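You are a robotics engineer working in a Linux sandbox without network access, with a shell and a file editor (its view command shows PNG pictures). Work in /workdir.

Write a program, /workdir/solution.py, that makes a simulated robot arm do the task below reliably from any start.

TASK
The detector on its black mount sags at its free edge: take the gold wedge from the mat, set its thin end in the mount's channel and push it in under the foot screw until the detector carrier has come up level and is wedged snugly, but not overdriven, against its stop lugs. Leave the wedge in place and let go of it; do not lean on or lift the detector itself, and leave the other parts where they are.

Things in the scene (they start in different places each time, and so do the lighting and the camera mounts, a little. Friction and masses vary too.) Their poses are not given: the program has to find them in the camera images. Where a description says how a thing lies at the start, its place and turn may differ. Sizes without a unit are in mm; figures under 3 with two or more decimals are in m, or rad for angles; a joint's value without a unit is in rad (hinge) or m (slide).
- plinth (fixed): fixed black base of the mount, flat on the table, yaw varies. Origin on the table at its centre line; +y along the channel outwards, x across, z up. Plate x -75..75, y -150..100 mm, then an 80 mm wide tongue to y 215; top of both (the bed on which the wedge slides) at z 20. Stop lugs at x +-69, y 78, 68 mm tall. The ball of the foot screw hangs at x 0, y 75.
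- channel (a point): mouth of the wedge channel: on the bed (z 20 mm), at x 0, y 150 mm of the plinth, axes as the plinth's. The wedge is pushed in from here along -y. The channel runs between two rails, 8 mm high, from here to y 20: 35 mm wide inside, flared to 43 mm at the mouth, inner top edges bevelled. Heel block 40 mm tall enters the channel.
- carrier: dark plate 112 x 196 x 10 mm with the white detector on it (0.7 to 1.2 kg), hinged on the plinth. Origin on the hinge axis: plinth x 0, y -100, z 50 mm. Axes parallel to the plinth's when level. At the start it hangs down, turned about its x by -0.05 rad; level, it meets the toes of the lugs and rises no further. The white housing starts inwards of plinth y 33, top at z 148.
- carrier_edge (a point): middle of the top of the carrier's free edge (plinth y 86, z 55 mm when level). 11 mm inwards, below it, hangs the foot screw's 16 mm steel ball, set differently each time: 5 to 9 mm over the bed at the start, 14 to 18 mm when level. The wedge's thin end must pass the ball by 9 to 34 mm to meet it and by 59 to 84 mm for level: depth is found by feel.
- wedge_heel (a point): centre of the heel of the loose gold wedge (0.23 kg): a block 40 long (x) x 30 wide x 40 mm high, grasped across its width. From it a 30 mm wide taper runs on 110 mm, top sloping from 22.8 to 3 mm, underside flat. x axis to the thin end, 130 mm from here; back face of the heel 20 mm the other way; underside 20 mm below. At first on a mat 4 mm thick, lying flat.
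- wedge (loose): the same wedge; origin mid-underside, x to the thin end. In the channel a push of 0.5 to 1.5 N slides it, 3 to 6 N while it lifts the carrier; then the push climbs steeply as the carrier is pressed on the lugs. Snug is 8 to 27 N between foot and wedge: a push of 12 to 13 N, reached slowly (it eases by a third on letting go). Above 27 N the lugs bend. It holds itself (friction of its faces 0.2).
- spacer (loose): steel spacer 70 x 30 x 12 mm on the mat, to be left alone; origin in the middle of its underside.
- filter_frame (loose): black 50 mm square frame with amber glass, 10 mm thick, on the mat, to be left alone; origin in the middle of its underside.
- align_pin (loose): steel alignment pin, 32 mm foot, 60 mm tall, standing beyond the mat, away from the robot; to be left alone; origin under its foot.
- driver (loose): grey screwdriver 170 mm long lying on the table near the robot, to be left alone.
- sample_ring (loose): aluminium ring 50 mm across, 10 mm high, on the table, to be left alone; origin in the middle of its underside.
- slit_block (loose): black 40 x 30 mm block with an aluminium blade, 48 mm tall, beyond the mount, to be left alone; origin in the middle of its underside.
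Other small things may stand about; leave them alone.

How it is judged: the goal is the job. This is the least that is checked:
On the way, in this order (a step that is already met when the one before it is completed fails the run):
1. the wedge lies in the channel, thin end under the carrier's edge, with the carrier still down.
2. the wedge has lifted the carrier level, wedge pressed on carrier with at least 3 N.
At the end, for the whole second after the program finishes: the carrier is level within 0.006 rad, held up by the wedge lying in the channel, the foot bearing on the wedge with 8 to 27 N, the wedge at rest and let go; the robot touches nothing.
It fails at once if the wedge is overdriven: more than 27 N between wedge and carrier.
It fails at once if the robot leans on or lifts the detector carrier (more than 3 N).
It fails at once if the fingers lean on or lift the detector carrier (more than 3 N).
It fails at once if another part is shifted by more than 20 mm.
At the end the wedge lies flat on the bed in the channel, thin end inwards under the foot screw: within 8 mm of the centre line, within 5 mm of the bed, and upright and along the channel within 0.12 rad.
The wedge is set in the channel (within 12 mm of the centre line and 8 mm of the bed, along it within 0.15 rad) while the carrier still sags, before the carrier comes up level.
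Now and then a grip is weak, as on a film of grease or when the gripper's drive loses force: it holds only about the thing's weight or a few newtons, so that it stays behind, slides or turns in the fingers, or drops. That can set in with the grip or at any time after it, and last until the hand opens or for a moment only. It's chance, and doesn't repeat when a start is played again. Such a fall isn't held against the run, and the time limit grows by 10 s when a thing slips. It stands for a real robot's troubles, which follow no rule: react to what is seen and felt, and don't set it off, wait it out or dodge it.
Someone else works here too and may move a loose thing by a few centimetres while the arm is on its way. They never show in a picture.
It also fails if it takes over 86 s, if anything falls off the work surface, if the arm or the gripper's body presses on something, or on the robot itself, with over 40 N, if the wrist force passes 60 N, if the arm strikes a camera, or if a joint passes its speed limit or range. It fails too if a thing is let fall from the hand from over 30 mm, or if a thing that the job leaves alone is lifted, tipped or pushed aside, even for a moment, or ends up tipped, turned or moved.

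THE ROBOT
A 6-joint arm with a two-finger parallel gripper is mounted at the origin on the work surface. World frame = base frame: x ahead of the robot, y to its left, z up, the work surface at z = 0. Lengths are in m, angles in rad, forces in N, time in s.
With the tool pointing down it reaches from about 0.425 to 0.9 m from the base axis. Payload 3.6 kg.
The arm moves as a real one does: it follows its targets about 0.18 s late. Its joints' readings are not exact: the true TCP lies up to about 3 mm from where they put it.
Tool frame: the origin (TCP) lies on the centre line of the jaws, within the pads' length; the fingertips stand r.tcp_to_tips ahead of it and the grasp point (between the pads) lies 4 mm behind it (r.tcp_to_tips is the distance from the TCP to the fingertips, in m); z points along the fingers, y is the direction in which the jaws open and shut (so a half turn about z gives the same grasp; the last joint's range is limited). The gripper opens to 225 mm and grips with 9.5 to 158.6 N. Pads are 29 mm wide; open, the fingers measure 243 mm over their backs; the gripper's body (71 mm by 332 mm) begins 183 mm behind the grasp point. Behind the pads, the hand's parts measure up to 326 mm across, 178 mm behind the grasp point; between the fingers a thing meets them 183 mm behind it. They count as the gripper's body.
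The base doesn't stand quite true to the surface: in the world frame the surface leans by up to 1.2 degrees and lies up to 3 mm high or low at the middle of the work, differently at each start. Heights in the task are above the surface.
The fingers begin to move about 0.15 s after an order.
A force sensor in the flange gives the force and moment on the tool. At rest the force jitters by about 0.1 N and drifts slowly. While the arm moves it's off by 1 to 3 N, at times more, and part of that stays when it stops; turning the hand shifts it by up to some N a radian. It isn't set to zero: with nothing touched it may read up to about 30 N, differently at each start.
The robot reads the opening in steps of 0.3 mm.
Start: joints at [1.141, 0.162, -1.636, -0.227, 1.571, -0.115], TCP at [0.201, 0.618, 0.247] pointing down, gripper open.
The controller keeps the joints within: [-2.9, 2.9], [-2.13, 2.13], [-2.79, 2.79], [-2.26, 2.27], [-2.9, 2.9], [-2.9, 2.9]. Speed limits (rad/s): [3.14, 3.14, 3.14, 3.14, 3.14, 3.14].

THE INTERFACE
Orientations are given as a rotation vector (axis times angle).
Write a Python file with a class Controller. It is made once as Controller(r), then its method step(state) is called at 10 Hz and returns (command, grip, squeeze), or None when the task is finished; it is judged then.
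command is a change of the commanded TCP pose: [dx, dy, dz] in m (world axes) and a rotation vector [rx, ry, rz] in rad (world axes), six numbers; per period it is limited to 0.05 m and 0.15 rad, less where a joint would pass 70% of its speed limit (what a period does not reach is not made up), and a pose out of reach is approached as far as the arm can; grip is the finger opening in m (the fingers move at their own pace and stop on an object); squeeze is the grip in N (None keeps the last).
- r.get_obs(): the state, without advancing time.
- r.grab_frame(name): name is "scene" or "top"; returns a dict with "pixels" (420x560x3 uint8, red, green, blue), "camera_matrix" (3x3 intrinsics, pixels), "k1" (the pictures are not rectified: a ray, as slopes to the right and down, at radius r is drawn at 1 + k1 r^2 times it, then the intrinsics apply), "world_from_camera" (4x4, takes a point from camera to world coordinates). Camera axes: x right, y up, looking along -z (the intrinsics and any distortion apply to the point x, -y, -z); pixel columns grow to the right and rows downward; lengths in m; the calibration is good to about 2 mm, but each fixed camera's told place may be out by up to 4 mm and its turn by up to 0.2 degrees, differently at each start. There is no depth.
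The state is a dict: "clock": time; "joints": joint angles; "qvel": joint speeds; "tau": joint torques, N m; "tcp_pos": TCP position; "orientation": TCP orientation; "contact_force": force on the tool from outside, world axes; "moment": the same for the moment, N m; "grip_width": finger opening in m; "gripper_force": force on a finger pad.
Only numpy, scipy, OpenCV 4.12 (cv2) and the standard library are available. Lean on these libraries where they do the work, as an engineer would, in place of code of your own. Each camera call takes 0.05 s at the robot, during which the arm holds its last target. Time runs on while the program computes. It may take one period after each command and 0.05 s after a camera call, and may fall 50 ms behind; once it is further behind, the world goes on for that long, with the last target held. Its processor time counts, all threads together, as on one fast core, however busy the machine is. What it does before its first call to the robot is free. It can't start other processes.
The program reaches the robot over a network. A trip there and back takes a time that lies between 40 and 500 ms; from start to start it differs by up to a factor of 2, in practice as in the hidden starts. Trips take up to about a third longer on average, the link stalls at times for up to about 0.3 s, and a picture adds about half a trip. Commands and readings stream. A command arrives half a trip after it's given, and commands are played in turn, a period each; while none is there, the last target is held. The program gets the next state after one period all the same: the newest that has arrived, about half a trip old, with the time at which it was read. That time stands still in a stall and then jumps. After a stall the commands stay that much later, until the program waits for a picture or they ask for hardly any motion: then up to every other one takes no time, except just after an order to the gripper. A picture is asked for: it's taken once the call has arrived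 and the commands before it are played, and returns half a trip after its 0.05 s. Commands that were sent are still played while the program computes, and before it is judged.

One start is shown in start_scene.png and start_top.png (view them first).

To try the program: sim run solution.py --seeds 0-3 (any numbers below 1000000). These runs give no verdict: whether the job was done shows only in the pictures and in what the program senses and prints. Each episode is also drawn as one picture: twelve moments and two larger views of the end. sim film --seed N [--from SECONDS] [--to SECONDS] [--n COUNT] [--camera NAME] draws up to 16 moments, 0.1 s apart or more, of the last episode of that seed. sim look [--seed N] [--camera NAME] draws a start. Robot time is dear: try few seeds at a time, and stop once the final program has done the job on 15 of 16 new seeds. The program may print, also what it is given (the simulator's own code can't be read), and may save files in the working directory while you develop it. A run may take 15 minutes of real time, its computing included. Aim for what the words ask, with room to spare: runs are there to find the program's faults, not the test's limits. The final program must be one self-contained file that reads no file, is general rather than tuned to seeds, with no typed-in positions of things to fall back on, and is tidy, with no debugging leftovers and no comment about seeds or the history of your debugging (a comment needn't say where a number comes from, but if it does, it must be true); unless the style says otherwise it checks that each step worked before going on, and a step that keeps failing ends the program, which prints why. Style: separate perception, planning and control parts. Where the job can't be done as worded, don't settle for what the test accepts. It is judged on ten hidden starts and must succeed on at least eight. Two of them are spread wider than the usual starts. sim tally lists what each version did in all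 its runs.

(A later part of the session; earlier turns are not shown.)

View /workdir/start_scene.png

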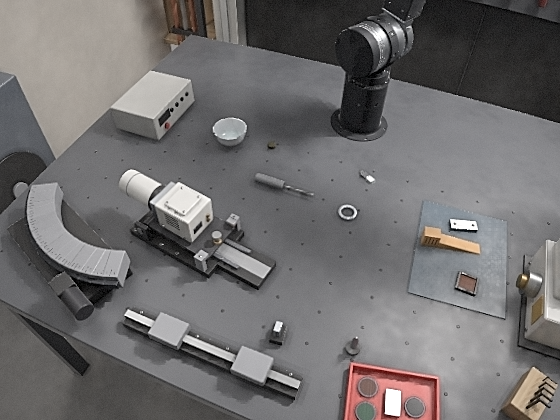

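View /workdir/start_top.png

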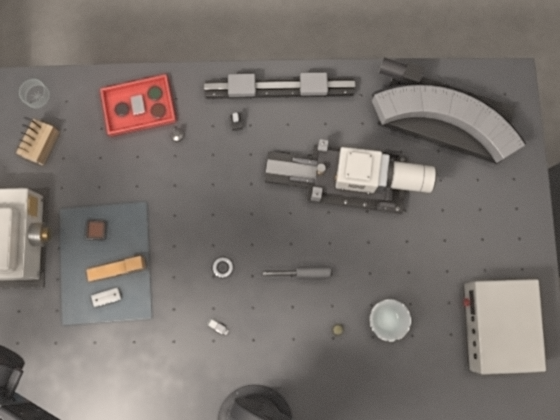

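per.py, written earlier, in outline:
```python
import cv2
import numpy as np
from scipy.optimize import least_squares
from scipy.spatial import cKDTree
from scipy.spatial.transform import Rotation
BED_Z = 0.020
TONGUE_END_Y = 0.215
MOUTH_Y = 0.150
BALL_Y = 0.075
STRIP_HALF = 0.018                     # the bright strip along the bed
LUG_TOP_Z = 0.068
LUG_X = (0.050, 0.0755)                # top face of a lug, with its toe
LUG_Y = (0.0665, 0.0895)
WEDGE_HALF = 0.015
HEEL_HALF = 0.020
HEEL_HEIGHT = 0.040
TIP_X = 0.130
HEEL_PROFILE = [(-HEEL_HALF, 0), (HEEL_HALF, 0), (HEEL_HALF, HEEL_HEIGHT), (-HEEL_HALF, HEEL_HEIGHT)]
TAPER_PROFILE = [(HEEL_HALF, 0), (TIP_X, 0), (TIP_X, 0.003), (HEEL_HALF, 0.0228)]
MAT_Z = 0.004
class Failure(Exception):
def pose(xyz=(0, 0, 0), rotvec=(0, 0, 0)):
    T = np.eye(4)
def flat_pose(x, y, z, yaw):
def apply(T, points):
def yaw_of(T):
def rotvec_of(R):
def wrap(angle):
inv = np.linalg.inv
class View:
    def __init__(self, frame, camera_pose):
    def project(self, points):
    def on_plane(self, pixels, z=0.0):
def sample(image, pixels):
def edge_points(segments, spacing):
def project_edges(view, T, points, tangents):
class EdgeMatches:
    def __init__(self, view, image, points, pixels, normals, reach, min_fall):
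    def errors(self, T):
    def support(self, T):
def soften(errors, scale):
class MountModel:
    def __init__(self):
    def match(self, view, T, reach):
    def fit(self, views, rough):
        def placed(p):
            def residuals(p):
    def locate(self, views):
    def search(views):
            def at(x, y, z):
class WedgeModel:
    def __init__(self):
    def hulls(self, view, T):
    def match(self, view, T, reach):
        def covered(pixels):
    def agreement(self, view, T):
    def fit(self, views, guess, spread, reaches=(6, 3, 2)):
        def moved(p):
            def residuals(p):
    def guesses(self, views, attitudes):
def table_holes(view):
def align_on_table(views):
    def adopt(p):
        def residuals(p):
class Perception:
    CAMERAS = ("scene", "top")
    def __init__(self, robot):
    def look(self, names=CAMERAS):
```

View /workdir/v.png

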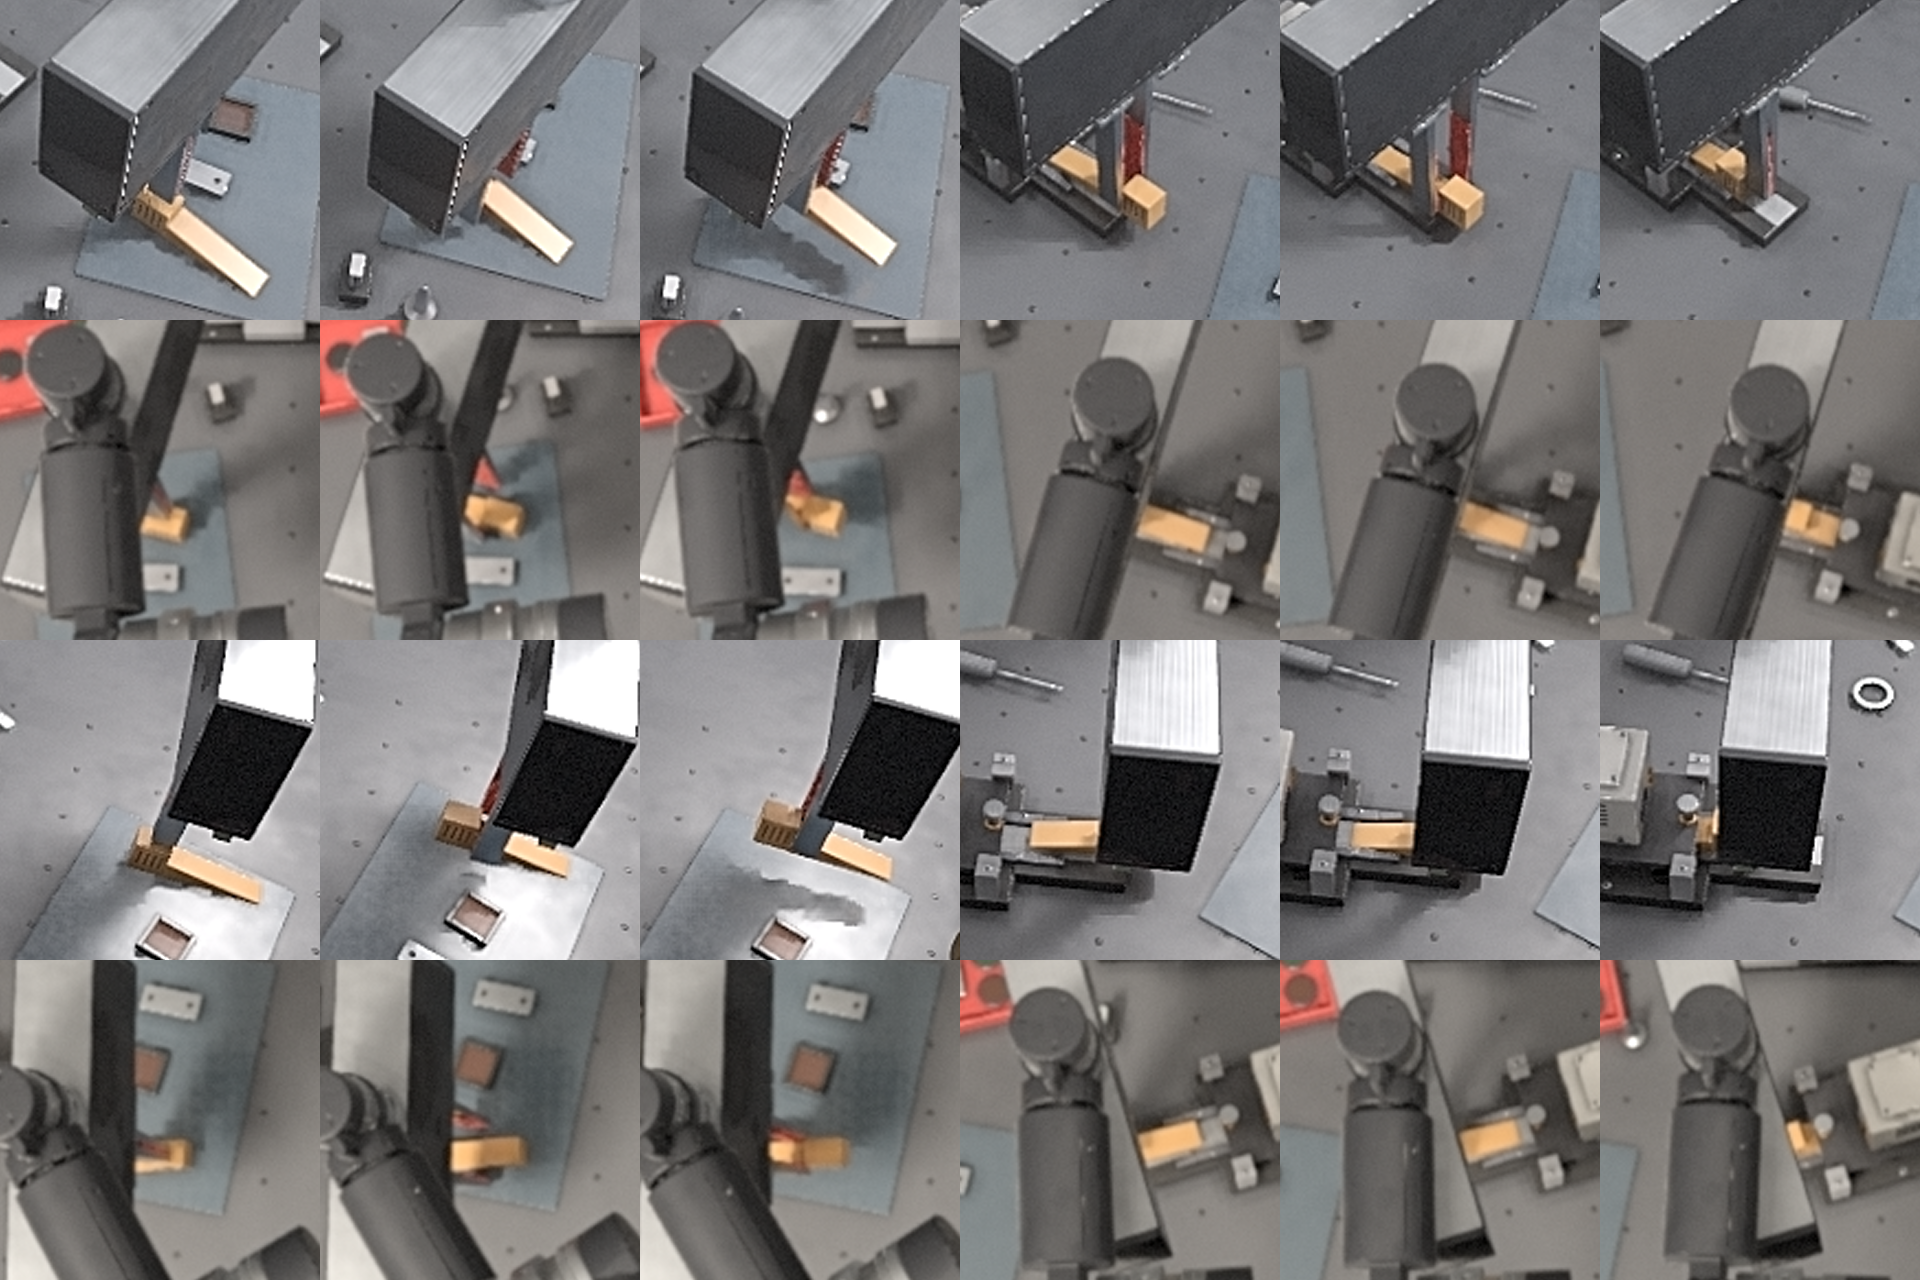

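```bash
cd /workdir; cat > k.py <<'E'
from per import *
import pickle
np.set_printoptions(precision=4,suppress=True,linewidth=200)
L=sum([pickle.load(open('data/exp_%s.pkl'%f,'rb'))[0] for f in('467','636')],[])
q=np.array([l['joints'] for l in L]);p=np.array([l['tcp_pos']-.34*pose(rotvec=l['orientation'])[:3,2] for l in L])
print(q.min(0),q.max(0))
r=p[:,0]*np.cos(q[:,0])+p[:,1]*np.sin(q[:,0])
def fk(a,q2,q3): return a[0]*np.sin(q2)+a[1]*np.sin(q2-q3)+a[2],a[0]*np.cos(q2)+a[1]*np.cos(q2-q3)+a[3]
s=least_squares(lambda a:np.r_[fk(a,q[:,1],q[:,2])[0]-r,fk(a,q[:,1],q[:,2])[1]-p[:,2]],[.4,.4,0,.2]);print(s.x,abs(s.fun).max())
for z in(.02,.08,.2):
  for R in(.33,.36,.39,.42,.45,.8):
    x=least_squares(lambda t:np.array(fk(s.x,*t))-(np.sqrt(R*R-.075**2),z+.34),[0,-2]).x;print(z,R,x,np.pi/2-x[0]+x[1])
i=np.argmin(r);print(q[i],L[i]['tcp_pos'])
d=pickle.load(open('data/s000.pkl','rb'));vs=[View(d[c][0],d[c][0]['world_from_camera']) for c in('scene','top')]
for z in(.1,.15,.2,.25):print(z,vs[1].on_plane(np.array([[48.,178],[48,260]]),z).ravel(),vs[0].on_plane(np.array([[548.,240]]),z))
E
python3 k.py
```

```text
[-0.3392 -0.0992 -2.3791 -0.9972  1.5706 -1.2206] [ 1.1407  0.4118 -1.6363 -0.2264  1.5889  1.705 ]
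[0.4305 0.3491 0.2373 0.2406] 0.004795287653476199
0.02 0.33 [-0.2173 -2.8277] -1.0395761859868484
0.02 0.36 [-0.114  -2.7674] -1.0826167583297923
0.02 0.39 [-0.0311 -2.7005] -1.09864740418068
0.02 0.42 [ 0.0393 -2.6294] -1.0978625343131763
0.02 0.45 [ 0.1017 -2.5551] -1.0860875975799713
0.02 0.8 [ 0.7054 -1.5051] -0.6396595084111255
0.08 0.33 [-0.4865 -2.6714] -0.6140956578574785
0.08 0.36 [-0.3663 -2.6283] -0.6912499325248558
0.08 0.39 [-0.2619 -2.5767] -0.74404625120321
0.08 0.42 [-0.1701 -2.5184] -0.7775295762697145
0.08 0.45 [-0.088  -2.4548] -0.7959600622322827
0.08 0.8 [ 0.6296 -1.4452] -0.5039444173775071
0.2 0.33 [-0.6559 -2.3467] -0.11994195787246786
0.2 0.36 [-0.5584 -2.3186] -0.18938192430887968
0.2 0.39 [-0.4652 -2.283 ] -0.24703478575530857
0.2 0.42 [-0.3764 -2.2406] -0.2933982145402556
0.2 0.45 [-0.2921 -2.1921] -0.3292360441957034
0.2 0.8 [ 0.5299 -1.2488] -0.207920806565135
[ 0.5096  0.0995 -2.3777 -0.8891  1.5798 -1.0778] [0.389 0.307 0.052]
0.1 [0.5752 0.5221 0.1    0.3726 0.5005 0.1   ] [[0.3857 0.5217 0.1   ]]
0.15 [0.5625 0.4987 0.15   0.3678 0.478  0.15  ] [[0.4324 0.5002 0.15  ]]
0.2 [0.5499 0.4754 0.2    0.3631 0.4555 0.2   ] [[0.4791 0.4788 0.2   ]]
0.25 [0.5372 0.452  0.25   0.3583 0.433  0.25  ] [[0.5258 0.4573 0.25  ]]
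```

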